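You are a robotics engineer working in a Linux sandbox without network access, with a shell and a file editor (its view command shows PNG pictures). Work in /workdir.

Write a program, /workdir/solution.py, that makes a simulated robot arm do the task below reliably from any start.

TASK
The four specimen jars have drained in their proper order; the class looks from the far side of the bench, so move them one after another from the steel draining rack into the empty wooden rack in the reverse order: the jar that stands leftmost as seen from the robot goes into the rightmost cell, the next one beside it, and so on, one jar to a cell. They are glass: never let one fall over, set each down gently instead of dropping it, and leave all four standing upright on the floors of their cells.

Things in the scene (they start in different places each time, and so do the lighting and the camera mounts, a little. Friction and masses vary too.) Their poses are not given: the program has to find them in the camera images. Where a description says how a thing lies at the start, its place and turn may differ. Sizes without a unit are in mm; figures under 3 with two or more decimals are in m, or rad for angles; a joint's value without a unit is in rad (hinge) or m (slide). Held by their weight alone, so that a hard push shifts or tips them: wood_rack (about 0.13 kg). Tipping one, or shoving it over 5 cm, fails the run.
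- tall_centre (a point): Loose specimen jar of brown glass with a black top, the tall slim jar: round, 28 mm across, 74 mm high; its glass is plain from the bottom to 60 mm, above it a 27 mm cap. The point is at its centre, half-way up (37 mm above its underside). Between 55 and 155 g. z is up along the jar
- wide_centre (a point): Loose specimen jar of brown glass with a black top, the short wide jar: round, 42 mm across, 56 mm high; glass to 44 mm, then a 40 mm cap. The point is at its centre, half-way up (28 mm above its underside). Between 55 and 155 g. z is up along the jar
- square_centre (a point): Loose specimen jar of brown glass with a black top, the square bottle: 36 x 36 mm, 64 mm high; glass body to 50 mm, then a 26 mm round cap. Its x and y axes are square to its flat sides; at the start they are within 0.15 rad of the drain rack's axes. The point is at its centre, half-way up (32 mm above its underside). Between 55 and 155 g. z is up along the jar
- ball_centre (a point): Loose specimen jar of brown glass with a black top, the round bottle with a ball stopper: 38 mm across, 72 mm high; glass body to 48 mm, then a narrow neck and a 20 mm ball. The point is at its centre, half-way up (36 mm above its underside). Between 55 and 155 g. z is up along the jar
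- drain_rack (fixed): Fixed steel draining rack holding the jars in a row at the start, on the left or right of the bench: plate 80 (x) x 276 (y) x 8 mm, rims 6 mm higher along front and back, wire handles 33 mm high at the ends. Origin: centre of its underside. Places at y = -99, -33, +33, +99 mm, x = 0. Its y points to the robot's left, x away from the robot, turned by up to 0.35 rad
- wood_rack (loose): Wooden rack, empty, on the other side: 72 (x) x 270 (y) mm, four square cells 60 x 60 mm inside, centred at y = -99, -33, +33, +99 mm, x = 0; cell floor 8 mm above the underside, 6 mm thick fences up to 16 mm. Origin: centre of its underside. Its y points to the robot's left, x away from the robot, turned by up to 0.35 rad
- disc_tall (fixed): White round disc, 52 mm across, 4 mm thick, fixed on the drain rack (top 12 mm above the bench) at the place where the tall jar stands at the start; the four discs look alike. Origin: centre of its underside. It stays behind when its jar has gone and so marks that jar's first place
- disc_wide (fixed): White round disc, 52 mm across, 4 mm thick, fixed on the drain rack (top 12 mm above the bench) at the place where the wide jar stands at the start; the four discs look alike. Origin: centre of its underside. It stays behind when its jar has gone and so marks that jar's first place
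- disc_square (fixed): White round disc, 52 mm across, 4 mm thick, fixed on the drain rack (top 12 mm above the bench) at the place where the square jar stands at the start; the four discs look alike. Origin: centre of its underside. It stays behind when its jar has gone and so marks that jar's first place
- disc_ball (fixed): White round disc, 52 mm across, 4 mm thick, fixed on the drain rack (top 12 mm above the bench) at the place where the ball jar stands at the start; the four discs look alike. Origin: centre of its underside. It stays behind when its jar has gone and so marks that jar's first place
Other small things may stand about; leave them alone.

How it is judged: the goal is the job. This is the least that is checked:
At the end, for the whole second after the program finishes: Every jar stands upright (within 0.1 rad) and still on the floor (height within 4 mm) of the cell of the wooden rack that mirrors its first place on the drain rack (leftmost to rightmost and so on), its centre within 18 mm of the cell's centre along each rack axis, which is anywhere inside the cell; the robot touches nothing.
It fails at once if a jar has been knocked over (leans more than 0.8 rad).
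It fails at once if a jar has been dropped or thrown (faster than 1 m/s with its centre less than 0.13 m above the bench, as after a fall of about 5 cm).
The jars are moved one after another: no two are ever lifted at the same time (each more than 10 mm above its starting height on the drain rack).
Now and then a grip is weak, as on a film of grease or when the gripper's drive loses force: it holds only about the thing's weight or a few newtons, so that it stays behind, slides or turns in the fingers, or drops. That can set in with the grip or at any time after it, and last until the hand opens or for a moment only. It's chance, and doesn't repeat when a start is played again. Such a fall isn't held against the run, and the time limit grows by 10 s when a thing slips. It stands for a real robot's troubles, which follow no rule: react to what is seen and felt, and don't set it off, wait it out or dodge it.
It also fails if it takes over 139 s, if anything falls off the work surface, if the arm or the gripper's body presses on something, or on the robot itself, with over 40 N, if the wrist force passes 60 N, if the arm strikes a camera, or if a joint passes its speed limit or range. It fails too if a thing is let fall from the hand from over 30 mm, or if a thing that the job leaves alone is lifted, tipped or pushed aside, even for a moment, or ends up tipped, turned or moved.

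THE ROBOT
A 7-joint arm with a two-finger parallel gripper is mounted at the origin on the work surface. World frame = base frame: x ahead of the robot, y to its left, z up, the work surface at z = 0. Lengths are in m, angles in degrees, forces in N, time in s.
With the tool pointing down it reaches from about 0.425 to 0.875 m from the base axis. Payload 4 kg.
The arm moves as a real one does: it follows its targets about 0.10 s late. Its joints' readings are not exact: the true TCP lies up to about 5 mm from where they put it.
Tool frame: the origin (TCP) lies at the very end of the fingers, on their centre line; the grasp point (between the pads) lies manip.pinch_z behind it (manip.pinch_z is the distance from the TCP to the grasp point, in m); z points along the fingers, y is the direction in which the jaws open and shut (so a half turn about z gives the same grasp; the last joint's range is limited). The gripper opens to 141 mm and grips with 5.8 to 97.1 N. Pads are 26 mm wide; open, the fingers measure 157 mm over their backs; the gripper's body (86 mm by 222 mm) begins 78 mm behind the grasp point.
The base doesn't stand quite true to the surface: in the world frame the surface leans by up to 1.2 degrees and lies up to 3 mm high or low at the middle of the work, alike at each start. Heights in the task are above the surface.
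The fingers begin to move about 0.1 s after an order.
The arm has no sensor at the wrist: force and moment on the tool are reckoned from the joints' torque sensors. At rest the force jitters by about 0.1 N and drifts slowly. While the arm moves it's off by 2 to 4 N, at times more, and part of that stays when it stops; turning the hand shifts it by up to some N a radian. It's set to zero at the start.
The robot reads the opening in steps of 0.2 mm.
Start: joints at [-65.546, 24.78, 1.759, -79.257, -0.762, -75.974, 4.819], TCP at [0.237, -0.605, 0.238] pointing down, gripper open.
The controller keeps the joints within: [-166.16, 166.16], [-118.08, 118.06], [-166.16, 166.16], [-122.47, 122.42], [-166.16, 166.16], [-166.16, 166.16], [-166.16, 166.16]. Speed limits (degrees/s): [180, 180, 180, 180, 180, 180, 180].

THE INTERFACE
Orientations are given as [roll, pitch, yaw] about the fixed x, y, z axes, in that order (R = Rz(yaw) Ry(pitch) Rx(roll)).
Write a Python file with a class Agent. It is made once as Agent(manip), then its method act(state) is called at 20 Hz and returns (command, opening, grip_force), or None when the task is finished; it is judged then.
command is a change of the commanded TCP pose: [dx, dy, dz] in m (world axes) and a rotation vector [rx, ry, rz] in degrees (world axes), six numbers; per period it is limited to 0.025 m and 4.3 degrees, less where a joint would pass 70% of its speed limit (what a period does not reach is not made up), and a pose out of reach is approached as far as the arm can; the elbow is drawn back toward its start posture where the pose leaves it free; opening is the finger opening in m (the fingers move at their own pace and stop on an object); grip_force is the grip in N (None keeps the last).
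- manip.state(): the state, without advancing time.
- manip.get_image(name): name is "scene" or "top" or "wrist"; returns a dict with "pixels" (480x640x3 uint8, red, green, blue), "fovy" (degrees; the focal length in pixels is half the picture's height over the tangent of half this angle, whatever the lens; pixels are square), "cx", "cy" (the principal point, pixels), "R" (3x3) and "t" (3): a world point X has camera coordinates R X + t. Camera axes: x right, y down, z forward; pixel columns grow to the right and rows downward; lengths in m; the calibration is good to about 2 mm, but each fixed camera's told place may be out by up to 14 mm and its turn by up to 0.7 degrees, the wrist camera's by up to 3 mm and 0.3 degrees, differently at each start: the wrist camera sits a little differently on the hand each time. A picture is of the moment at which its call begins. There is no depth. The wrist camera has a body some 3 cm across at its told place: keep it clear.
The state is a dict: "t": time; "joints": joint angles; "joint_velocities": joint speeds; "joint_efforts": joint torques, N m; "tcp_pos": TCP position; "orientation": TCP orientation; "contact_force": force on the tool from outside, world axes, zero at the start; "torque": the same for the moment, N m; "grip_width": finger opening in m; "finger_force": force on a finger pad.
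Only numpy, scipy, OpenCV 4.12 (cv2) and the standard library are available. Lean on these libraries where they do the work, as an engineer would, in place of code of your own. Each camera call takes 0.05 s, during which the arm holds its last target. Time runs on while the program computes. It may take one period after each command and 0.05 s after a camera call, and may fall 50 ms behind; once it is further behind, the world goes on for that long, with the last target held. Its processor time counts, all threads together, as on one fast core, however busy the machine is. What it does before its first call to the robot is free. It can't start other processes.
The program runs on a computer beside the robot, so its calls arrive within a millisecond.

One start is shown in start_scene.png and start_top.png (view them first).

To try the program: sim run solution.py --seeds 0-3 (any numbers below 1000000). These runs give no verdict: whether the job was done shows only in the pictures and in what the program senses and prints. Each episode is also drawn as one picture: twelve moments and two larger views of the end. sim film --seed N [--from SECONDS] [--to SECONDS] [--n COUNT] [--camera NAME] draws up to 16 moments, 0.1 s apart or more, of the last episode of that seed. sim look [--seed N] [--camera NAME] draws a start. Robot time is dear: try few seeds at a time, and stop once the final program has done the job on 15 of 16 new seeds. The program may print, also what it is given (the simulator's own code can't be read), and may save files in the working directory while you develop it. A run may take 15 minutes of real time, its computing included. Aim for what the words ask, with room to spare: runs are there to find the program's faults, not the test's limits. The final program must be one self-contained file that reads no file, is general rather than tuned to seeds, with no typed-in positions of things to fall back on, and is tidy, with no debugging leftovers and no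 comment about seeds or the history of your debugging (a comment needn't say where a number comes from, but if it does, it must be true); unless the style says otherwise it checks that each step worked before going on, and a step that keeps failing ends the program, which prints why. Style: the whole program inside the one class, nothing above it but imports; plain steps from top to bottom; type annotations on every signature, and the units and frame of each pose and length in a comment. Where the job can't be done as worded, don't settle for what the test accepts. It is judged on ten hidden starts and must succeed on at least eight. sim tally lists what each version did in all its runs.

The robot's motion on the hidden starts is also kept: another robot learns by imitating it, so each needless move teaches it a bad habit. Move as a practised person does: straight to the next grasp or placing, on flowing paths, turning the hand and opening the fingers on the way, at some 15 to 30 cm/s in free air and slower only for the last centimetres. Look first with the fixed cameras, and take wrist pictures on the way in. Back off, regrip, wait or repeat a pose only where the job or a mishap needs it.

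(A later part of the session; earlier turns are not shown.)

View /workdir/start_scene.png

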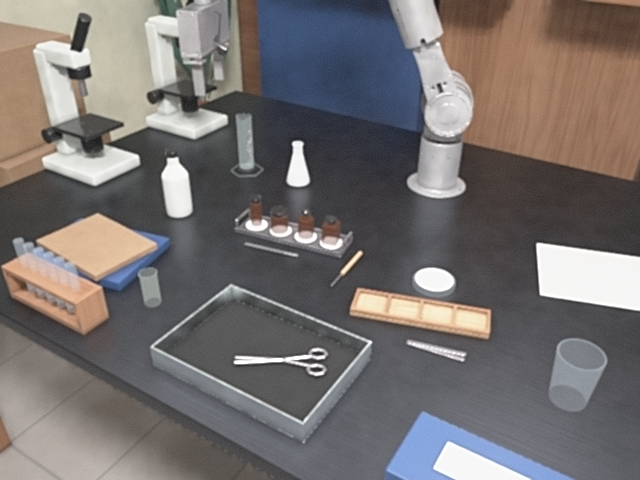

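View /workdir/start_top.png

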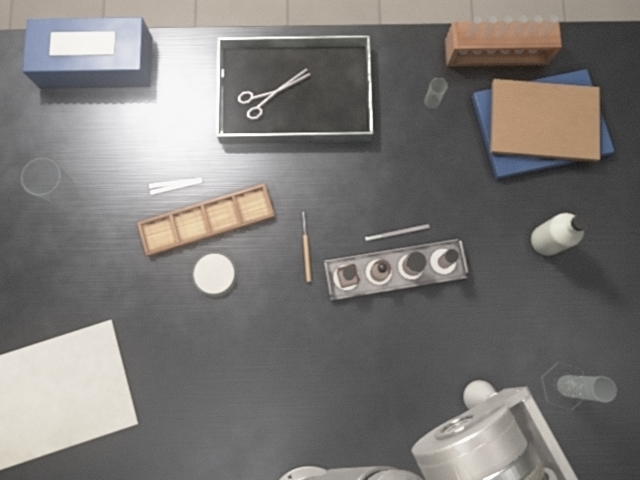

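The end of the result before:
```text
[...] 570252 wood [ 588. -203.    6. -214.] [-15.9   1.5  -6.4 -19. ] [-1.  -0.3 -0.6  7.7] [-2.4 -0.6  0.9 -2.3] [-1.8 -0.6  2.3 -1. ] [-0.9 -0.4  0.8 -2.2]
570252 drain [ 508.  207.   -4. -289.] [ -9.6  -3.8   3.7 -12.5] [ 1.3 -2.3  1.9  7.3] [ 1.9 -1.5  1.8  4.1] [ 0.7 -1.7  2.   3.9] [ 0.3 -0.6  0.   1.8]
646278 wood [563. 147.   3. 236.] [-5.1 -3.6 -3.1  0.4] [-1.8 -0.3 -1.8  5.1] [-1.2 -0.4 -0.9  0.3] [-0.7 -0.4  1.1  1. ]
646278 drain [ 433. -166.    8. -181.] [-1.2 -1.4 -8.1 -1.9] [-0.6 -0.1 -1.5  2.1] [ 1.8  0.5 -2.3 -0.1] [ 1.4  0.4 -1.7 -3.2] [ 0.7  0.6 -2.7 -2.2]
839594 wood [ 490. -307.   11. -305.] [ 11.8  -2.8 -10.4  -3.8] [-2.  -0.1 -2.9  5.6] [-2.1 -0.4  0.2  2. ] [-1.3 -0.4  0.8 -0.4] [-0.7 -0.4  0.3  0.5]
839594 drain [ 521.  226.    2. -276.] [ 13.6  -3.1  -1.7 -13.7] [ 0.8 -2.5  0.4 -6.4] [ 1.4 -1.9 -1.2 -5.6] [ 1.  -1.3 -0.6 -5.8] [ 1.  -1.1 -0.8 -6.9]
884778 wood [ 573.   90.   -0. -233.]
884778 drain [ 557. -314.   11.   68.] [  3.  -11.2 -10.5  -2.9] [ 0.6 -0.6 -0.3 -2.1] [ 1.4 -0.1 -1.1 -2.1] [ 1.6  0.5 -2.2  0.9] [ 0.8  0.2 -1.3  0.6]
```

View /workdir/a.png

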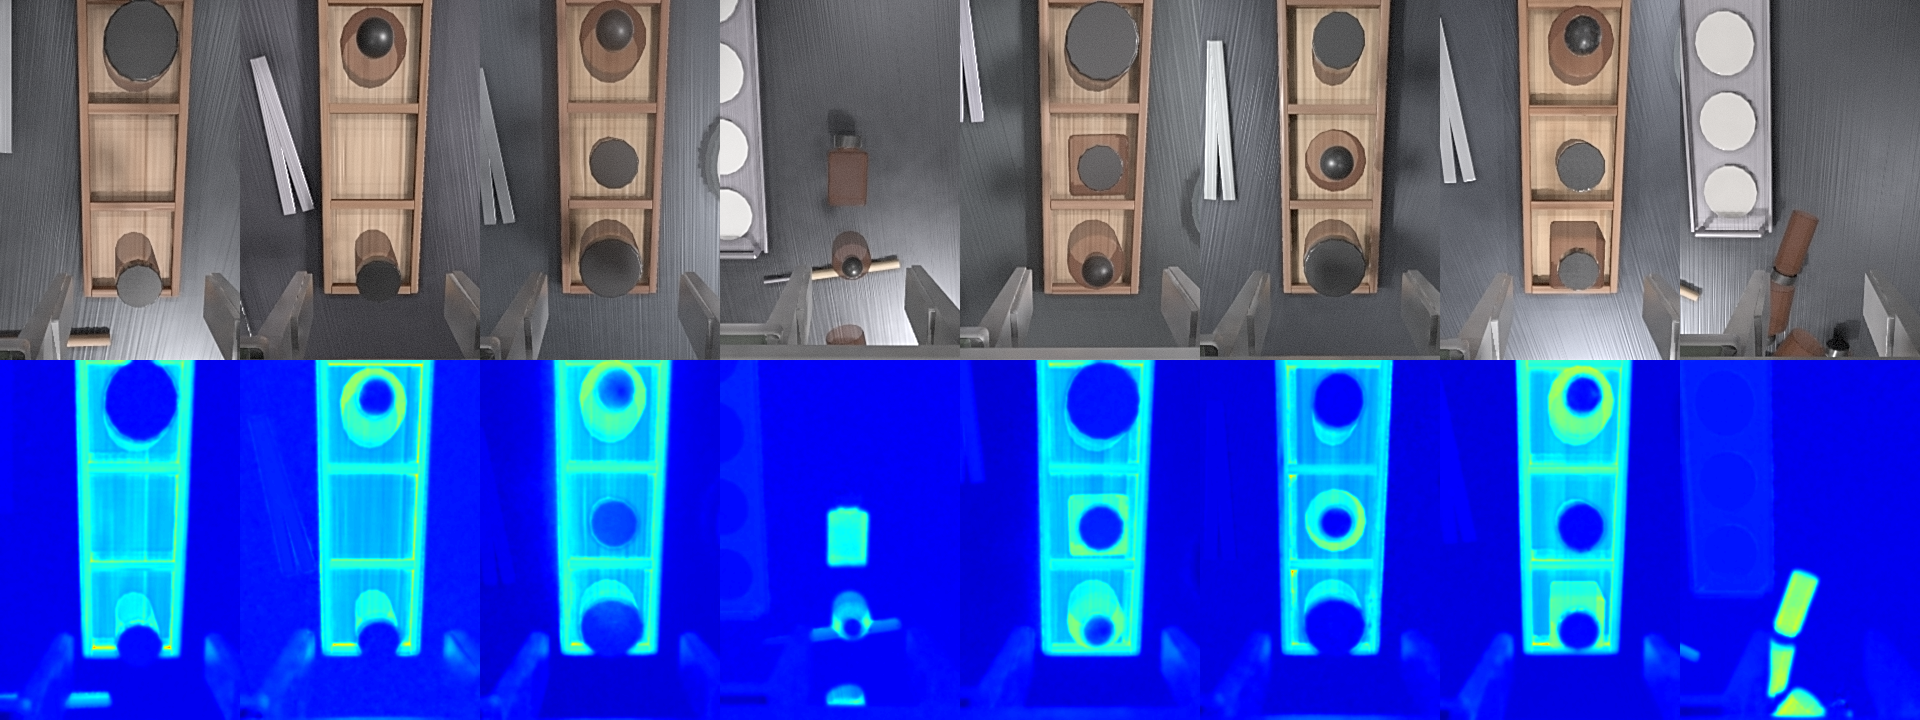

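```bash
cd /workdir; cp solution.py v1.py; cat > solution.py <<'E'
from collections.abc import Generator
from dataclasses import dataclass, replace
from typing import Any

import cv2
import numpy as np
from scipy.ndimage import map_coordinates
from scipy.optimize import linear_sum_assignment, minimize
from scipy.spatial.transform import Rotation


class Agent:
    """Moves four jars from the drain rack into the wooden rack in mirrored order.

    Unless a comment says otherwise, lengths are in m, angles in rad, times in s, forces
    in N, and poses in the world frame.
      hand pose: [x, y, z, yaw, lean] of the grasp point; the tool points down at lean 0,
                 and lean turns it about the axis along which the jaws shut.
      rack pose: [x, y, z, yaw] of the centre of the rack's underside.
    Steps that take time are generators which yield one command per control period.
    """

    PERIOD = 0.05                              # s
    PLACES = (0.099, 0.033, -0.033, -0.099)    # m along either rack's y, left to right
    HALF_SIZE = {"wood": (0.036, 0.135), "drain": (0.040, 0.138)}   # m, rack x and y
    FLOOR = {"wood": 0.008, "drain": 0.012}    # m above the bench, where a jar stands
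    CELL = 0.060                               # m, inner width of a cell
    SHAPES = {                                 # m: glass width, glass height, top width, height
        "tall": (0.028, 0.060, 0.027, 0.074),
        "wide": (0.042, 0.044, 0.040, 0.056),
        "square": (0.036, 0.050, 0.026, 0.064),
        "ball": (0.038, 0.048, 0.020, 0.072),
    }
    GRASP = 0.033      # m from a jar's underside to the grasp point
    CLEAR = 0.103      # m above the bench: anything higher passes over the standing jars
    OVERVIEW = 0.240   # m above the bench, grasp point when looking for a lost jar
    OPEN = 0.070       # m between the open fingers
    GRIP = 15.0        # N
    WEAK = 12.0        # N on a pad, below which the grip has weakened
    TRAVEL = 0.27      # m/s across the bench
    VERTICAL = 0.20    # m/s up and down
    CREEP = 0.025      # m/s just before a contact
    TURN = 0.9         # rad/s
    SURE = 0.45        # least match (0 to 1) at which a jar counts as seen
    TRIES = 4

    @dataclass
    class Jar:
        kind: str            # key of SHAPES
        cell: int            # index in PLACES of the cell it belongs in
        point: np.ndarray    # m, world: the point on its axis GRASP from its underside
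        heading: float       # rad, world yaw of its x axis or, if lying, of base-to-cap
        lying: bool = False
        strayed: bool = False
        home: bool = False
        tries: int = 0

    @dataclass
    class View:
        projection: np.ndarray   # 3x4, world (m) to pixels
        eye: np.ndarray          # m, world: the camera's place
        cues: np.ndarray         # per pixel: brightness, redness, greenness, tint; NaN if hidden

    class Mishap(Exception):
        """A jar is not where it should be and has to be looked for."""

    def __init__(self, manip: Any) -> None:
        cv2.setNumThreads(1)
        self.manip = manip
        self.state: dict[str, Any] = {}
        self.models = {name: self.rack_model(name) for name in ("wood", "drain")}
        self.parts = {kind: self.jar_model(kind) for kind in self.SHAPES}
        self.racks: dict[str, np.ndarray] = {}    # rack poses
        self.seen: set[str] = set()               # racks the wrist camera has measured
        self.jars: list[Agent.Jar] = []
        self.start_view: Agent.View | None = None
        self.top_error = np.zeros(2)              # m, world xy: wrist minus top camera
        self.goal = np.zeros(5)                   # hand pose once all strokes have ended
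        self.trail: list[np.ndarray] = []         # the latest commanded hand poses
        self.strokes: list[tuple[float, float, float, np.ndarray]] = []
        self.clock = 0.0                          # s along the strokes
        self.span = self.PERIOD                   # s by which the clock last advanced
        self.owed = 0.0                           # s to make up after a picture
        self.opening = self.OPEN
        self.holding = False
        self.slipped = False                      # the present grip has been weak
        self.touching = False
        self.script = self.job()

    def act(self, state: dict[str, Any]) -> tuple[np.ndarray, float, float] | None:
        self.state = state
        try:
            return next(self.script, None)
        except RuntimeError as reason:
            print(f"Stopped at {state['t']:.1f} s: {reason}")
            return None

    # ---- The job ----

    def job(self) -> Generator:
        self.goal = self.hand()
        self.trail = [self.goal] * 6
        self.survey()
        yield from self.approach()
        while waiting := [jar for jar in self.jars if not jar.home]:
            jar = min(waiting, key=lambda other: not other.strayed)
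            jar.tries += 1
            if jar.tries > self.TRIES:
                raise RuntimeError(f"could not move the {jar.kind} jar in {self.TRIES} tries")
            try:
                yield from self.pick(jar)
                if jar.lying:
                    yield from self.stand_up(jar)
                yield from self.place(jar)
            except self.Mishap as mishap:
                print(f"{self.state['t']:.1f} s, {jar.kind} jar: {mishap}")
                yield from self.recover(jar)
        yield from self.wait(self.rest())
        print("All four jars stand in their cells.")

    def survey(self) -> None:
        """Find both racks roughly in the top camera."""
        self.start_view = self.view("top")
        view = replace(self.start_view, cues=self.start_view.cues.copy())
        for name, model in self.models.items():
            in_reach = np.array([0.55, 0.0, 0.0, 0.0])   # middle of the area searched
            pose, match = self.search(view, model[::2], in_reach, (0.24, 0.44),
                                      np.arange(-0.4, 0.41, 0.05), 0.003)
            if match < 0.25:
                raise RuntimeError(f"the top camera does not show the {name} rack")
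            self.racks[name] = self.refine(view, model, pose, 0.002, 0.001, 0.05)
            points, normals = self.edges(view, model, self.racks[name])
            self.hide(view, points + 0.01 * normals)

    def approach(self) -> Generator:
        """Head for the leftmost jar, measuring the racks and naming the jars on the way."""
        target = self.slot("drain", 0)
        arrival = self.stroke(self.at_height(target, self.goal[2]))
        if self.racks["wood"][1] < self.racks["drain"][1]:   # the way leads over it
            while self.hand()[1] < self.racks["wood"][1] + 0.03 and self.clock < arrival - 1.0:
                yield from self.step()
            self.measure("wood", (yield from self.snapshot()))
        yield from self.wait(arrival - 0.8)
        self.stroke(self.at_height(target, self.clearance(self.manip.pinch_z)), self.VERTICAL)
        yield from self.wait(arrival - 0.4)
        view = yield from self.snapshot()
        if not self.measure("drain", view):
            raise RuntimeError("the wrist camera does not show the drain rack")
        self.identify(view)

    def pick(self, jar: Jar) -> Generator:
        """Go to the jar, correct the aim on the way down, grip it and start to lift it."""
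        slow = 0.025 if jar.strayed else 0.0   # m of creeping: it may lie against something
        self.opening = self.OPEN
        yield from self.cross(self.grip_pose(jar), self.manip.pinch_z)
        self.stroke(self.raised(self.grip_pose(jar), slow), self.VERTICAL)
        yield from self.wait(self.clock + 0.15)
        view = yield from self.snapshot()
        turns = np.linspace(-0.12, 0.12, 7) if jar.lying or jar.kind == "square" else [0.0]
        match, seen = self.best_match(view, [replace(jar, heading=jar.heading + turn)
                                             for turn in turns], 0.008)
        if match < self.SURE:
            raise self.Mishap("not seen between the fingers")
        jar.point, jar.heading = seen.point, seen.heading
        target = self.grip_pose(jar)
        self.stroke(self.raised(target, slow))
        if (yield from self.lower(target, 0.0)):
            if self.goal[2] > target[2] + 0.015:
                raise self.Mishap("the fingers met something on the way down")
            yield from self.wait(self.stroke(self.raised(self.goal, 0.002)))
        yield from self.lift(jar, self.clearance(self.GRASP))

    def lift(self, jar: Jar, height: float) -> Generator:
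        """Grip and rise towards world z = height; put back and regrip if the grip is weak."""
        start = self.goal
        for _ in range(self.TRIES):
            yield from self.close(jar)
            if not self.slipped:
                top = self.stroke(self.at_height(start, height), self.VERTICAL)
                while self.clock < top - 0.4 and not self.slipped:
                    yield from self.step()
                if not self.slipped:
                    return
                yield from self.wait(self.halt())
                if self.state["finger_force"] > self.WEAK:
                    top = self.stroke(self.at_height(start, height), self.VERTICAL)
                    yield from self.wait(top - 0.3)
                    return
                yield from self.lower(start, 0.0)
            print(f"{self.state['t']:.1f} s, {jar.kind} jar: weak grip, gripping again")
            yield from self.release(jar)
            yield from self.wait(self.stroke(start))
        raise RuntimeError(f"the grip on the {jar.kind} jar stays weak")

    def place(self, jar: Jar) -> Generator:
        """Carry the jar to its cell, set it down, and check it while leaving."""
        yield from self.cross(self.slot("wood", jar.cell), self.GRASP)
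        slow = 0.035 if self.slipped else 0.007   # m of creeping: a slipped jar hangs lower
        self.stroke(self.raised(self.slot("wood", jar.cell), slow), self.VERTICAL)
        yield from self.wait(self.clock + 0.15)
        if not self.measure("wood", (yield from self.snapshot())) and "wood" not in self.seen:
            raise RuntimeError("the wrist camera does not show the wooden rack")
        target = self.slot("wood", jar.cell)
        self.stroke(self.raised(target, slow))
        yield from self.lower(target, 0.009)
        if self.goal[2] > target[2] + 0.05:
            raise RuntimeError(f"the cell of the {jar.kind} jar is blocked")
        yield from self.release(jar)
        jar.point, jar.heading = target[:3], target[3] + np.pi / 2

        top = self.stroke(self.at_height(self.goal, self.clearance(self.manip.pinch_z)),
                          self.VERTICAL)
        yield from self.wait(top - 0.4)
        match, seen = self.best_match((yield from self.snapshot()), [jar], 0.012)
        if match < self.SURE or not self.in_cell(seen):
            raise self.Mishap("not seen standing in its cell")
        jar.point, jar.home, jar.strayed = seen.point, True, False

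    # ---- After a mishap ----

    def recover(self, jar: Jar) -> Generator:
        """Rise, and look for this jar and for any other that it has knocked away."""
        self.opening, self.holding = self.OPEN, False
        here = self.hand()
        yield from self.wait(self.halt())
        height = self.bench(here[1]) + self.OVERVIEW
        yield from self.wait(self.stroke(self.at_height(self.goal, height), self.VERTICAL) - 0.4)
        lost = [jar]
        for shift in (0.05, 0.18, -0.10):   # m, world y; the camera is to the hand's right
            lookout = np.array([here[0], here[1] + shift, height, -np.pi / 2, 0.0])
            yield from self.wait(self.stroke(lookout) + 0.1)
            view = yield from self.snapshot()
            self.measure("wood", view)
            for other in self.jars:
                if any(other is missing for missing in lost):
                    continue
                if self.in_sight(view, other) and self.best_match(view, [other], 0.004)[0] < self.SURE:
                    lost.append(other)
                else:
                    self.hide(view, np.vstack(self.jar_points(other)))
            lost = [missing for missing in lost if not self.find(view, missing)]
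            if not lost:
                return
        raise RuntimeError(f"the {lost[0].kind} jar is nowhere to be seen")

    def stand_up(self, jar: Jar) -> Generator:
        """Right the lying jar that is in the hand, and end with it lifted from above.

        The jar is laid on a free spot, gripped with the hand leaning 45 degrees towards its
        cap, turned upright by a quarter turn of the hand, and stood on the same spot.
        """
        side = np.sign(np.cos(jar.heading - self.goal[3]))   # +1: the cap is along tool x
        hang = self.grip_pose(jar)[2] - jar.point[2]         # m from grasp point down to axis
        radius = self.SHAPES[jar.kind][0] / 2
        x, y = self.free_spot(jar)
        bench, yaw = self.bench(y), np.arctan2(y, x) - np.pi / 2
        laid = np.array([x, y, bench + radius + hang, yaw, 0.0])
        yield from self.cross(laid, self.GRASP)
        self.stroke(self.raised(laid, 0.02), self.VERTICAL)
        yield from self.lower(laid, 0.012)
        yield from self.release(jar)

        pivot = 0.023   # m above the bench: the leaning fingers' corners stay clear of it
        leaning = np.array([x, y, bench + pivot, yaw, side * np.pi / 4])
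        yield from self.wait(self.stroke(self.at_height(self.goal, leaning[2])) - 0.2)
        yield from self.wait(self.stroke(leaning))
        yield from self.lift(jar, bench + 0.075)
        stood = np.array([x, y, bench + self.GRASP, yaw, -side * np.pi / 4])
        yield from self.wait(self.stroke(self.at_height(stood, self.goal[2])) - 0.2)
        self.stroke(self.raised(stood, 0.015), self.VERTICAL)
        yield from self.lower(stood, 0.010)
        yield from self.release(jar)

        offset = side * (pivot - radius) * np.array([np.cos(yaw), np.sin(yaw), 0.0])
        jar.point, jar.heading, jar.lying = stood[:3] + offset, yaw + np.pi / 2, False
        yield from self.wait(self.stroke(self.grip_pose(jar)))
        if self.best_match((yield from self.snapshot()), [jar], 0.008)[0] < self.SURE:
            raise self.Mishap("not seen standing after it was righted")
        yield from self.lift(jar, self.clearance(self.GRASP))

    def free_spot(self, jar: Jar) -> np.ndarray:
        """World xy of bare bench with room for the hand to lean to the left and right."""
        grain = 0.004   # m per cell of the map
        corner, size = np.array([0.3, -0.4]), np.array([125, 200])
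        slopes = self.slopes(self.start_view, corner - self.top_error, size, grain, 0.0)
        bare = np.hypot(*slopes)[..., :2].max(axis=2) < 1.2
        room = cv2.distanceTransform(bare.astype(np.uint8), cv2.DIST_L2, 5) * grain
        spots = corner + grain * np.indices(size).reshape(2, -1).T
        distance = np.linalg.norm(spots, axis=1)
        outward = spots / distance[:, None]
        margin = room.ravel() - 0.045   # m to spare, first around the jar and the fingers
        for other in self.jars:
            if other is not jar:
                away = other.point[:2] - spots
                radial = np.abs(np.sum(away * outward, axis=1))
                sideways = np.abs(away[:, 0] * outward[:, 1] - away[:, 1] * outward[:, 0])
                body = np.maximum(radial - 0.135, sideways - 0.155)
                camera = np.maximum(radial - 0.045, sideways - 0.235)
                margin = np.minimum.reduce([margin, body, camera])
        margin[(distance < 0.45) | (distance > 0.63) | (outward[:, 0] < 0.92)] = -np.inf
        if margin.max() < -0.015:
            raise RuntimeError(f"no room on the bench to stand the {jar.kind} jar up")
        return spots[margin.argmax()]

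    # ---- Where things are ----

    def bench(self, y: float) -> float:
        """World z of the leaning bench at world y, from the heights of the two racks."""
        drain, wood = self.racks["drain"], self.racks["wood"]
        slope = np.clip((wood[2] - drain[2]) / (wood[1] - drain[1]), -0.021, 0.021)
        return (drain[2] + wood[2]) / 2 + slope * (y - (drain[1] + wood[1]) / 2)

    def clearance(self, hang: float) -> float:
        """World z of the grasp point at which what hangs this far below it clears the jars."""
        return max(rack[2] for rack in self.racks.values()) + self.CLEAR + hang

    def slot(self, name: str, index: int) -> np.ndarray:
        """Hand pose that holds a jar standing in one place of a rack, jaws across the row."""
        x, y, _, yaw = self.racks[name]
        x, y = x - np.sin(yaw) * self.PLACES[index], y + np.cos(yaw) * self.PLACES[index]
        return np.array([x, y, self.bench(y) + self.FLOOR[name] + self.GRASP, yaw - np.pi / 2, 0.0])

    def in_rack_frame(self, name: str, point: np.ndarray) -> np.ndarray:
        """The xy of a world point in a rack's own frame."""
        rack = self.racks[name]
        return Rotation.from_euler("z", -rack[3]).apply(point - rack[:3])[:2]

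    def rack_under(self, point: np.ndarray) -> str | None:
        return next((name for name, half in self.HALF_SIZE.items()
                     if np.all(np.abs(self.in_rack_frame(name, point)) < half)), None)

    def in_cell(self, jar: Jar) -> bool:
        offset = self.in_rack_frame("wood", jar.point) - [0.0, self.PLACES[jar.cell]]
        play = (self.CELL - self.SHAPES[jar.kind][0]) / 2
        return not jar.lying and np.abs(offset).max() < play + 0.001

    def grip_pose(self, jar: Jar) -> np.ndarray:
        """Hand pose that grips the jar from above."""
        x, y, z = jar.point
        if not jar.lying:
            return np.array([x, y, z, jar.heading - np.pi / 2, 0.0])
        least_yaw = np.arctan2(y, x) - np.radians(150)   # keeps the last joint in its range
        lowest = self.bench(y) + (0.030 if self.rack_under(jar.point) else 0.017)
        return np.array([x, y, max(z, lowest), least_yaw + (jar.heading - least_yaw) % np.pi, 0.0])

    @staticmethod
    def at_height(pose: np.ndarray, z: float) -> np.ndarray:
        return np.r_[pose[:2], z, pose[3:]]

    @staticmethod
    def raised(pose: np.ndarray, rise: float) -> np.ndarray:
        return np.r_[pose[:2], pose[2] + rise, pose[3:]]

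    # ---- Arm and fingers ----

    def cross(self, target: np.ndarray, hang: float) -> Generator:
        """Travel to above a hand pose, clear of the jars; ends when it is time to descend."""
        height = self.clearance(hang)
        if self.goal[2] < height - 0.01:
            top = self.stroke(self.at_height(self.goal, height), self.VERTICAL)
            yield from self.wait(top - 0.4)
        self.stroke(self.at_height(target, height))
        arrival = self.rest()
        while self.clock < arrival - 0.3:
            if self.slipped and self.clock < arrival - 0.7 and self.goal[2] == height:
                self.stroke(self.raised(self.goal, 0.02))   # the jar now hangs lower
            yield from self.step()

    def lower(self, target: np.ndarray, depth: float) -> Generator[Any, None, bool]:
        """Finish the descent, creeping to at most depth below a hand pose. True on contact."""
        forces = [self.state["contact_force"][2]] * 3   # N, upwards
        slipped, creeping = self.slipped, False
        while self.strokes or not creeping:
            if self.slipped and not slipped:   # the jar may now reach the floor early
                slipped, creeping = True, False
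                self.halt()
                self.stroke(self.at_height(target, min(self.goal[2], target[2] + 0.035)))
            if not creeping and self.clock >= self.rest() - 0.2:
                creeping = True
                weak = self.holding and self.state["finger_force"] < self.WEAK
                bottom = self.raised(target, -min(depth, 0.004) if weak else -depth)
                if self.goal[2] > bottom[2]:   # a weak grip yields, so no contact is felt
                    self.stroke(bottom, self.CREEP, ramp=0.15)
            yield from self.step()
            free = np.median(forces[-8:])
            fast = self.trail[-4][2] - self.trail[-3][2] > 2 * self.CREEP * self.PERIOD
            forces.append(self.state["contact_force"][2])
            if forces[-1] - free > (8.0 if fast else 4.0):
                self.strokes, self.touching = [], True
                self.goal = self.at_height(self.trail[-1], self.hand()[2] + 0.0005)
                yield from self.step()
                if self.state["contact_force"][2] - free > 3.0:
                    return True
                creeping = False
        return False

    def close(self, jar: Jar) -> Generator:
        """Shut the fingers and check that they have met the jar's glass."""
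        self.opening, self.touching = 0.0, True
        met = 0
        for _ in range(20):
            yield from self.step()
            met += self.state["finger_force"] > 2.0
            if met >= (2 if self.state["finger_force"] > self.WEAK else 4):
                break
        if not -0.003 < self.state["grip_width"] - self.SHAPES[jar.kind][0] < 0.007:
            raise self.Mishap("the fingers did not meet its glass")
        self.holding, self.slipped = True, self.state["finger_force"] < self.WEAK

    def release(self, jar: Jar) -> Generator:
        self.opening, self.holding, self.slipped, self.touching = self.OPEN, False, False, True
        for _ in range(20):
            yield from self.step()
            if self.state["grip_width"] > self.SHAPES[jar.kind][0] + 0.008:
                return
        raise RuntimeError("the fingers do not open")

    def hand(self) -> np.ndarray:
        """The measured hand pose."""
        angles = np.radians(self.state["orientation"])
        back = Rotation.from_euler("xyz", angles).apply([0.0, 0.0, self.manip.pinch_z])
        return np.r_[self.state["tcp_pos"] - back, angles[2], angles[1]]

    def stroke(self, target: np.ndarray, speed: float = TRAVEL, ramp: float = 0.45) -> float:
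        """Add a smooth move from the goal to a hand pose; returns the clock time of its end.

        Strokes that overlap in time add up, which rounds corners and blends in corrections.
        """
        way = target - self.goal
        cruise = max(np.linalg.norm(way[:3]) / speed, np.linalg.norm(way[3:]) / self.TURN)
        ramp = min(ramp, np.sqrt(ramp * cruise) + 0.05)
        cruise = max(cruise, ramp)
        self.strokes.append((self.clock, cruise, ramp, way))
        self.goal, self.touching = target, False
        return self.clock + cruise + ramp

    def halt(self) -> float:
        """Replace all strokes by a short braking; returns the clock time of its end."""
        ramp = 0.15
        way = (self.trail[-1] - self.trail[-2]) / self.span * ramp
        self.strokes = [(self.clock - ramp, ramp, ramp, way)]
        self.goal = self.trail[-1] + way / 2
        return self.clock + ramp

    def rest(self) -> float:
        """The clock time at which all strokes have ended."""
        return max((sum(stroke[:3]) for stroke in self.strokes), default=self.clock)

    def wait(self, time: float) -> Generator:
        while self.clock < time:
            yield from self.step()

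    def step(self, ahead: float = 0.0) -> Generator:
        """Send one period's command, then check the grip and the force on the tool."""
        self.span, self.owed = self.PERIOD + self.owed + ahead, 0.0
        self.clock += self.span
        self.strokes = [stroke for stroke in self.strokes if self.clock < sum(stroke[:3])]
        pose = self.goal.copy()
        for start, cruise, ramp, way in self.strokes:
            since = np.maximum(self.clock - start - np.array([0.0, cruise]), 0.0)
            share = np.minimum(since / ramp, 1.0)
            covered = ramp * (share**3 - share**4 / 2) + np.maximum(since - ramp, 0.0)
            pose -= way * (1.0 - (covered[0] - covered[1]) / cruise)

        new, last = (Rotation.from_euler("xyz", [np.pi, p[4], p[3]]) for p in (pose, self.trail[-1]))
        shift, turn = (pose - self.trail[-1])[:3], (new * last.inv()).as_rotvec()
        if not self.touching:   # commands are relative: remove drift along the axes at rest
            still = np.ptp(self.trail, axis=0) < 0.003
            shift += 0.12 * still[:3] * np.clip(self.trail[-3] - self.hand(), -0.01, 0.01)[:3]
            actual = Rotation.from_euler("xyz", self.state["orientation"], degrees=True)
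            turn += 0.08 * still[3:].all() * (last * actual.inv()).as_rotvec()
        self.trail = self.trail[1:] + [pose]
        yield np.r_[shift, np.degrees(turn)], self.opening, self.GRIP

        if np.linalg.norm(self.state["contact_force"]) > 40.0 and not self.touching:
            raise RuntimeError("the hand has run into something")
        if self.holding and self.state["finger_force"] < self.WEAK:
            self.slipped = True
            if self.state["finger_force"] < 1.0:
                self.slipped = False
                raise self.Mishap("slipped out of the fingers")

    # ---- Pictures ----

    def snapshot(self) -> Generator[Any, None, View]:
        """A wrist picture on the move; the period it takes is made up before and after."""
        yield from self.step(ahead=self.PERIOD / 2)
        self.owed = self.PERIOD / 2
        return self.view("wrist")

    def view(self, camera: str) -> View:
        image = self.manip.get_image(camera)
        focal = image["pixels"].shape[0] / 2 / np.tan(np.radians(image["fovy"]) / 2)
        lens = np.array([[focal, 0, image["cx"]], [0, focal, image["cy"]], [0, 0, 1]])
        turn, shift = np.array(image["R"]), np.array(image["t"])
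        r, g, b = cv2.split(cv2.GaussianBlur(image["pixels"].astype(np.float32), (0, 0), 0.7))
        cues = cv2.merge([                      # scaled so that a clear edge is a step of 1 or more
            5 * np.log((r + g + b) / 3 + 20),   # brightness: steel and discs
            (r - b) / 20,                       # redness: wood against the bench
            (2 * g - r - b) / 6,                # greenness: cell floor against fence, even in shade
            10 * np.log((r + 5) / (g + 5)),     # tint: brown glass
        ])
        if camera == "wrist":
            cues[345:] = np.nan                 # pixel rows filled by the gripper's body
        return self.View(lens @ np.c_[turn, shift], -turn.T @ shift, cues)

    @staticmethod
    def project(view: View, points: np.ndarray) -> np.ndarray:
        """World points to pixels (column, row)."""
        rays = points @ view.projection[:, :3].T + view.projection[:, 3]
        return rays[..., :2] / rays[..., 2:]

    @staticmethod
    def unproject(view: View, pixel: np.ndarray, z: float) -> np.ndarray:
        """The world point at height z that a pixel (column, row) shows."""
        ray = np.linalg.solve(view.projection[:, :3], np.r_[pixel, 1.0])
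        return view.eye + ray * (z - view.eye[2]) / ray[2]

    def hide(self, view: View, points: np.ndarray) -> None:
        """Blank the part of the view that a set of world points covers."""
        hull = cv2.convexHull(self.project(view, points).astype(np.int32))
        cv2.fillConvexPoly(view.cues, hull, (np.nan,) * 4)

    @staticmethod
    def slopes(view: View, corner: np.ndarray, size: np.ndarray, grain: float,
               z: float) -> list[np.ndarray]:
        """The cues' slopes along world x and y, on a level map at height z.

        The map's rows run along x and its columns along y from corner, grain m apart.
        """
        to_world = np.array([[0, grain, corner[0]], [grain, 0, corner[1]], [0, 0, z], [0, 0, 1]])
        level = cv2.warpPerspective(view.cues, view.projection @ to_world, size[::-1].tolist(),
                                    flags=cv2.INTER_LINEAR | cv2.WARP_INVERSE_MAP,
                                    borderValue=(np.nan,) * 4)
        return [np.nan_to_num(cv2.Sobel(level, -1, du, 1 - du, scale=0.25)) for du in (0, 1)]

    # ---- Finding the racks ----

    def rack_model(self, name: str) -> np.ndarray:
        """Points on a rack's edges, in its own frame, across which a cue falls outwards.

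        Columns: x, y, outward normal x and y, z of the wall's foot and top, +1 if the wall
        faces outwards or -1 if inwards, and the cue's index.
        """
        def box(y: float, half_x: float, half_y: float, *wall: float) -> list[tuple]:
            along = np.linspace(0.005 - half_y, half_y - 0.005, int(half_y / 0.005))
            across = np.linspace(0.005 - half_x, half_x - 0.005, int(half_x / 0.003))
            return ([(s * half_x, y + a, s, 0, *wall) for s in (-1, 1) for a in along]
                    + [(a, y + s * half_y, 0, s, *wall) for s in (-1, 1) for a in across])

        floor = self.FLOOR[name]
        if name == "wood":
            rows = box(0.0, *self.HALF_SIZE[name], 0.0, 0.016, 1, 1)
            for y in self.PLACES:
                rows += box(y, self.CELL / 2, self.CELL / 2, floor, 0.016, -1, 2)
        else:
            rows = box(0.0, *self.HALF_SIZE[name], 0.0, floor, 1, 0)
            rows += [(0.026 * c, y + 0.026 * s, c, s, floor, floor, 1, 0)
                     for y in self.PLACES for c, s in self.circle(32)]
        return np.array(rows)

    @staticmethod
    def circle(count: int) -> np.ndarray:
        angles = np.linspace(0, 2 * np.pi, count, endpoint=False)
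        return np.c_[np.cos(angles), np.sin(angles)]

    def measure(self, name: str, view: View) -> bool:
        """Update a rack's pose from a wrist picture. False if the picture does not show it."""
        model, guess = self.models[name], self.racks[name]
        if np.isfinite(self.contrast(view, model, guess, 0.001)).mean() < 0.2:
            return False
        reach = 0.018 if self.seen else 0.032   # m; the first look reveals the top camera's error
        pose, _ = self.search(view, model, guess, (reach, reach),
                              guess[3] + np.array([-0.02, 0.0, 0.02]), 0.0015)
        pose = self.refine(view, model, pose, 0.001, 0.002 if name in self.seen else 0.005, 0.02)
        if np.nanmean(self.contrast(view, model, pose, 0.001)) < 0.22:
            return False
        if not self.seen:
            self.top_error = (pose - guess)[:2]
            self.racks = {other: rack + np.r_[self.top_error, 0, 0] for other, rack in self.racks.items()}
        self.racks[name] = pose
        self.seen.add(name)
        return True

    @staticmethod
    def edges(view: View, model: np.ndarray, pose: np.ndarray) -> tuple[np.ndarray, np.ndarray]:
        """World points and normals of a rack's edges: a wall's foot if visible, else its top."""
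        cos, sin = np.cos(pose[3]), np.sin(pose[3])
        turn = np.array([[cos, sin], [-sin, cos]])
        points, normals = model[:, :2] @ turn + pose[:2], model[:, 2:4] @ turn
        facing = np.sum((view.eye[:2] - points) * normals, axis=1) * model[:, 6] > 0
        z = pose[2] + np.where(facing, model[:, 4], model[:, 5])
        return np.c_[points, z], np.c_[normals, np.zeros_like(z)]

    def search(self, view: View, model: np.ndarray, guess: np.ndarray, reach: tuple[float, float],
               yaws: np.ndarray, grain: float) -> tuple[np.ndarray, float]:
        """The best rack pose on a grid within reach (world x, y) of a guess, and its match."""
        steps, border, z = np.round(np.array(reach) / grain).astype(int), int(0.17 / grain), guess[2] + 0.012
        along_x, along_y = self.slopes(view, guess[:2] - (steps + border) * grain,
                                       2 * (steps + border) + 1, grain, z)
        strength = np.sqrt(along_x**2 + along_y**2 + 0.5)
        along_x, along_y = along_x / strength, along_y / strength
        cues = model[:, 7].astype(int)
        falls = {cue: [np.maximum(-along_x[..., cue] * c - along_y[..., cue] * s, 0) ** 2
                       for c, s in self.circle(12).tolist()] for cue in set(cues)}
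        rows, columns = 2 * steps + 1
        best, best_match = guess, 0.0
        for yaw in yaws:
            points, normals = self.edges(view, model, np.r_[guess[:3], yaw])
            rays = points - view.eye
            level = view.eye[:2] + rays[:, :2] * (z - view.eye[2]) / rays[:, 2:]
            cells = np.clip(np.round((level - guess[:2]) / grain).astype(int) + border, 0, 2 * border)
            sectors = np.round(np.arctan2(normals[:, 1], normals[:, 0]) * 6 / np.pi).astype(int) % 12
            votes = np.zeros((rows, columns), np.float32)
            for (i, j), cue, sector in zip(cells, cues, sectors):
                votes += falls[cue][sector][i:i + rows, j:j + columns]
            _, match, _, (j, i) = cv2.minMaxLoc(votes / len(model))
            if match > best_match:
                best, best_match = np.r_[guess[:2] + ([i, j] - steps) * grain, guess[2], yaw], match
        return best, best_match

    def contrast(self, view: View, model: np.ndarray, pose: np.ndarray, gap: float) -> np.ndarray:
        """How clearly (0 to 1, NaN if hidden) each edge shows, probed gap m to either side."""
        points, normals = self.edges(view, model, pose)
        pixels = self.project(view, np.stack([points - gap * normals, points + gap * normals]))
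        where = [pixels[..., 1], pixels[..., 0], np.stack([model[:, 7]] * 2)]
        inside, outside = map_coordinates(view.cues, where, order=1, cval=np.nan)
        return np.tanh(0.7 * np.maximum(inside - outside, 0))

    def refine(self, view: View, model: np.ndarray, guess: np.ndarray, gap: float,
               z_doubt: float, yaw_doubt: float) -> np.ndarray:
        """The rack pose near a guess whose edges show best."""
        def cost(pose: np.ndarray) -> float:
            drift = np.sum(((pose - guess)[2:] / [z_doubt, yaw_doubt]) ** 2)
            return drift - np.nansum(self.contrast(view, model, pose, gap))

        simplex = guess + np.vstack([np.zeros(4), np.diag([0.001, 0.001, 0.003, 0.01])])
        return minimize(cost, guess, method="Nelder-Mead",
                        options={"initial_simplex": simplex, "xatol": 3e-4, "fatol": 0.1}).x

    # ---- Finding the jars ----

    def jar_model(self, kind: str) -> list[np.ndarray]:
        """Points that span a jar's glass and its top, in its frame, about its grasp point."""
        width, shoulder, top_width, height = self.SHAPES[kind]
        ring = self.circle(20)
        section = np.array([[1, 1], [1, -1], [-1, -1], [-1, 1]]) if kind == "square" else ring
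        glass = [(*(xy * width / 2), z) for z in (0.0, shoulder) for xy in section]
        radius = top_width / 2
        if kind == "ball":
            levels = [(radius * np.cos(a), height - radius + radius * np.sin(a))
                      for a in np.linspace(-1.5, 1.5, 7)]
        else:
            levels = [(radius, shoulder), (radius, height)]
        top = [(*(xy * r), z) for r, z in levels for xy in ring]
        return [np.array(part) - [0.0, 0.0, self.GRASP] for part in (glass, top)]

    def jar_points(self, jar: Jar) -> list[np.ndarray]:
        """World points that span a jar's glass and its top."""
        turn = Rotation.from_euler("yz", [np.pi / 2 if jar.lying else 0.0, jar.heading])
        return [turn.apply(part) + jar.point for part in self.parts[jar.kind]]

    def in_sight(self, view: View, jar: Jar) -> bool:
        """Whether the whole jar is in the wrist picture, above the fingertips' rows."""
        pixels = self.project(view, np.vstack(self.jar_points(jar)))
        return bool(np.all((pixels > 0) & (pixels < [640, 270])))

    def outline(self, view: View, points: np.ndarray) -> tuple[np.ndarray, np.ndarray, np.ndarray]:
        """The hull of world points in the picture, pixels evenly around it, and their normals."""
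        hull = cv2.convexHull(self.project(view, points).astype(np.float32))[:, 0]
        sides = np.roll(hull, -1, axis=0) - hull
        lengths = np.linalg.norm(sides, axis=1)
        ends = np.cumsum(lengths)
        marks = (np.arange(40) + 0.5) / 40 * ends[-1]
        side = np.searchsorted(ends, marks)
        along = sides[side] / lengths[side, None]
        pixels = hull[side] + along * (marks - ends[side] + lengths[side])[:, None]
        return hull, pixels, along[:, ::-1] * [1, -1]

    def match(self, view: View, jar: Jar, reach: float, gap: float) -> tuple[float, Jar]:
        """Shift a jar by up to reach m to where it fits best; gap is the edge width in pixels.

        The match (0 to 1) asks for edges around glass and top, brown glass and a neutral top.
        """
        (_, glass, glass_out), (cap_hull, cap, cap_out) = (
            self.outline(view, part) for part in self.jar_points(jar))
        bare = np.array([cv2.pointPolygonTest(cap_hull, pixel, True) < -2 for pixel in glass.tolist()])
        body = np.vstack([glass - 3 * glass_out, (glass + glass.mean(axis=0)) / 2])
        body = body[[cv2.pointPolygonTest(cap_hull, pixel, True) < -2 for pixel in body.tolist()]]
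        glass, glass_out = glass[bare], glass_out[bare]
        probes = [glass - gap * glass_out, glass + gap * glass_out, cap - gap * cap_out,
                  cap + gap * cap_out, body, (cap[::4] + cap.mean(axis=0)) / 2]

        centre = self.project(view, jar.point)
        radius = np.linalg.norm(self.project(view, jar.point + [reach, 0, 0]) - centre)
        shifts = (np.indices((11, 11)).reshape(2, -1).T / 5 - 1) * radius
        pixels = (shifts[:, None] + np.vstack(probes)).astype(np.float32)
        cues = cv2.remap(view.cues, pixels, None, cv2.INTER_LINEAR, borderValue=(np.nan,) * 4)
        cuts = np.cumsum([len(probe) for probe in probes])[:-1]
        light, tint = np.split(cues[..., 0], cuts, axis=1), np.split(cues[..., 3], cuts, axis=1)

        def mean(values: np.ndarray, default: float) -> np.ndarray:
            return (np.nansum(values, axis=1) + 3 * default) / (np.isfinite(values).sum(axis=1) + 3)

        glass_edge = tint[0] - tint[1] + np.maximum(light[1] - light[0], 0)
        cap_edge = np.abs(light[3] - light[2]) + np.maximum(tint[3] - tint[2], 0)
        edges = np.tanh(np.maximum(np.hstack([glass_edge, cap_edge]), 0) / gap * 1.2)
        brown = mean(np.clip(tint[4] / 1.5, 0, 1), 1.0)
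        neutral = mean(np.clip(2 - tint[5], 0, 1), 0.0 if jar.lying else 1.0)
        matches = mean(edges, 0.0) * brown * neutral
        point = self.unproject(view, centre + shifts[matches.argmax()], jar.point[2])
        return float(matches.max()), replace(jar, point=point)

    def best_match(self, view: View, guesses: list[Jar], reach: float) -> tuple[float, Jar]:
        """The best of some guesses at a jar, each shifted by up to reach m, and its match."""
        rough = sorted((self.match(view, guess, reach, 2.5) for guess in guesses),
                       key=lambda result: -result[0])
        return max((self.match(view, jar, reach / 4, 1.5) for _, jar in rough[:4]),
                   key=lambda result: result[0])

    def identify(self, view: View) -> None:
        """Decide which jar stands on which disc."""
        options = [[self.Jar(kind, len(self.PLACES) - 1 - index, self.slot("drain", index)[:3],
                             self.racks["drain"][3]) for kind in self.SHAPES]
                   for index in range(len(self.PLACES))]
        matches = [[self.match(view, jar, 0.002, 1.5)[0] for jar in row] for row in options]
        self.jars = [options[index][kind]
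                     for index, kind in zip(*linear_sum_assignment(matches, maximize=True))]

    def find(self, view: View, jar: Jar) -> bool:
        """Look for a jar, standing or lying, at the darkest brown patches, and update it."""
        brown = (view.cues[..., 3] > 1.2).astype(np.uint8)
        brown = cv2.morphologyEx(brown, cv2.MORPH_OPEN, np.ones((5, 5), np.uint8))
        glassy = np.where(brown, view.cues[..., 3] - view.cues[..., 0] + 27, 0)
        glassy = cv2.GaussianBlur(glassy, (0, 0), 7)
        results = []
        for _ in range(4):
            _, _, _, pixel = cv2.minMaxLoc(glassy)
            cv2.circle(glassy, pixel, 30, 0.0, -1)
            point = self.unproject(view, np.array(pixel), self.bench(view.eye[1]) + 0.025)
            rack = self.rack_under(point)
            floor = self.bench(point[1]) + self.FLOOR.get(rack, 0.0)
            nearest = min(self.racks.values(), key=lambda pose: np.linalg.norm(pose[:3] - point))
            turns = np.linspace(-0.7, 0.7, 11) if jar.kind == "square" else [0.0]
            guesses = [replace(jar, point=np.r_[point[:2], floor + self.GRASP],
                               heading=nearest[3] + turn, lying=False) for turn in turns]
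            width, shoulder = self.SHAPES[jar.kind][:2]
            guesses += [replace(jar, heading=np.arctan2(along[1], along[0]), lying=True,
                                point=np.r_[point[:2] + (self.GRASP - shoulder / 2) * along,
                                            floor + width / 2]) for along in self.circle(36)]
            results.append(self.best_match(view, guesses, 0.016))
        match, seen = max(results, key=lambda result: result[0])
        if match < self.SURE:
            return False
        jar.point, jar.heading, jar.lying = seen.point, seen.heading, seen.lying
        jar.home = self.in_cell(jar)
        jar.strayed = not jar.home
        self.hide(view, np.vstack(self.jar_points(jar)))
        return True
E
cat > off.py <<'E'
import pickle,glob,numpy as np,cv2,time
from dataclasses import replace
from solution import Agent
np.set_printoptions(precision=4,suppress=True,linewidth=200)
class M:
    pinch_z=.0115
    def get_image(s,n): return s.c
m=M()
def V(a,p): m.c=p[2]; return a.view(p[0])
def draw(a,v,im,j,txt):
    for part,c in zip(a.jar_points(j),((0,255,0),(0,255,255))):
        cv2.polylines(im,[(a.outline(v,part)[0]*16).astype(np.int32)],True,c,1,cv2.LINE_AA,4)
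    q=a.project(v,j.point); cv2.putText(im,txt,(int(q[0])+25,int(q[1])),0,.45,(255,255,0))
def sheet(t,n,f='a.png'):
    t=t+[t[0]*0]*(-len(t)%n); cv2.imwrite(f,np.vstack([np.hstack(t[i:i+n]) for i in range(0,len(t),n)])[...,::-1])
E
cat > t4.py <<'E'
from off import *
T=[]
for id,order in (('884778',['square','wide','ball','tall']),('537145',['tall','wide','ball','square'])):
    log,pics=pickle.load(open(f'drops/{id}.pkl','rb')); a=Agent(m); a.racks=dict(pics[-1][3]); a.seen={'drain'}
    idx=[i-2 for i,p in enumerate(pics) if p[0]=='scene'][:4]; js=[]
    for i,k in zip(idx,order):
        v=V(a,pics[i]); print(a.measure('wood',v)); im=pics[i][2]['pixels'].copy()
        for j in js: a.hide(v,np.vstack(a.jar_points(j)))
        j=a.Jar(k,0,np.zeros(3),0.); t=time.time(); ok=a.find(v,j); t=time.time()-t
        s=a.best_match(V(a,pics[i]),[j],.002)[0] if ok else 0; print(k,ok,j,s,t)
        if ok: draw(a,v,im,j,'%s %.2f'%(k,s)); js.append(j)
        T.append(im[:360,80:560])
for f in ('060388','090376','354159','570252','646278','839594'):
    log,pics=pickle.load(open(f'ex/{f}.pkl','rb')); a=Agent(m); a.racks=dict(pics[-1][3]); a.seen={'drain','wood'}
    i=[i for i,p in enumerate(pics) if p[0]=='wrist' and p[1]['tcp_pos'][2]>.2][-1]
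    v=V(a,pics[i]); a.measure('drain',v); t=time.time(); a.identify(v); print(time.time()-t); im=pics[i][2]['pixels'].copy()
    for j in a.jars: draw(a,v,im,j,j.kind+' '+' '.join('%.2f'%a.match(v,replace(j,kind=k),.002,1.5)[0] for k in a.SHAPES))
    T.append(im[:360,160:640])
    v=V(a,pics[-2]); a.measure('wood',v); im=pics[-2][2]['pixels'].copy()
    for j in a.jars[1:]:
        s,k=a.best_match(v,[replace(j,point=a.slot('wood',j.cell)[:3],heading=a.racks['wood'][3])],.012); draw(a,v,im,k,'%.2f %s'%(s,((a.in_rack_frame('wood',k.point)-[0,a.PLACES[j.cell]])*1000).round(1)))
    T.append(im[:360,160:640])
sheet(T,4)
E
python3 t4.py
```

View /workdir/a.png

```text
True
square True Agent.Jar(kind='square', cell=0, point=array([ 0.4336, -0.0292,  0.0234]), heading=np.float64(-1.5707963267948968), lying=True, strayed=True, home=False, tries=0) 0.5780407912841374 0.15230393409729004
True
wide False Agent.Jar(kind='wide', cell=0, point=array([0., 0., 0.]), heading=0.0, lying=False, strayed=False, home=False, tries=0) 0 0.1214742660522461
False
ball True Agent.Jar(kind='ball', cell=0, point=array([ 0.4801, -0.035 ,  0.0246]), heading=np.float64(1.2217304763960306), lying=True, strayed=True, home=False, tries=0) 0.5048829093765428 0.1308584213256836
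False
tall True Agent.Jar(kind='tall', cell=0, point=array([ 0.4926, -0.0781,  0.0396]), heading=np.float64(-0.2248364897193162), lying=False, strayed=True, home=np.False_, tries=0) 0.4017676787075277 0.12830781936645508
True
tall True Agent.Jar(kind='tall', cell=0, point=array([0.5004, 0.2657, 0.0404]), heading=np.float64(-0.3100039804476865), lying=False, strayed=True, home=np.False_, tries=0) 0.4987111971903947 0.13522005081176758
True
wide True Agent.Jar(kind='wide', cell=0, point=array([0.4484, 0.0999, 0.0233]), heading=np.float64(1.5707963267948966), lying=True, strayed=True, home=False, tries=0) 0.5526119623428737 0.12316370010375977
False
ball True Agent.Jar(kind='ball', cell=0, point=array([ 0.4324, -0.0337,  0.0373]), heading=np.float64(-0.1448457983560889), lying=False, strayed=True, home=np.False_, tries=0) 0.8382932565710789 0.13369393348693848
False
square True Agent.Jar(kind='square', cell=0, point=array([ 0.4219, -0.1149,  0.0236]), heading=np.float64(-1.7453292519943295), lying=True, strayed=True, home=False, tries=0) 0.5299725951078423 0.14960503578186035
0.011953115463256836
0.011385917663574219
0.011812448501586914
0.011197805404663086
0.011756420135498047
0.012839794158935547
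```

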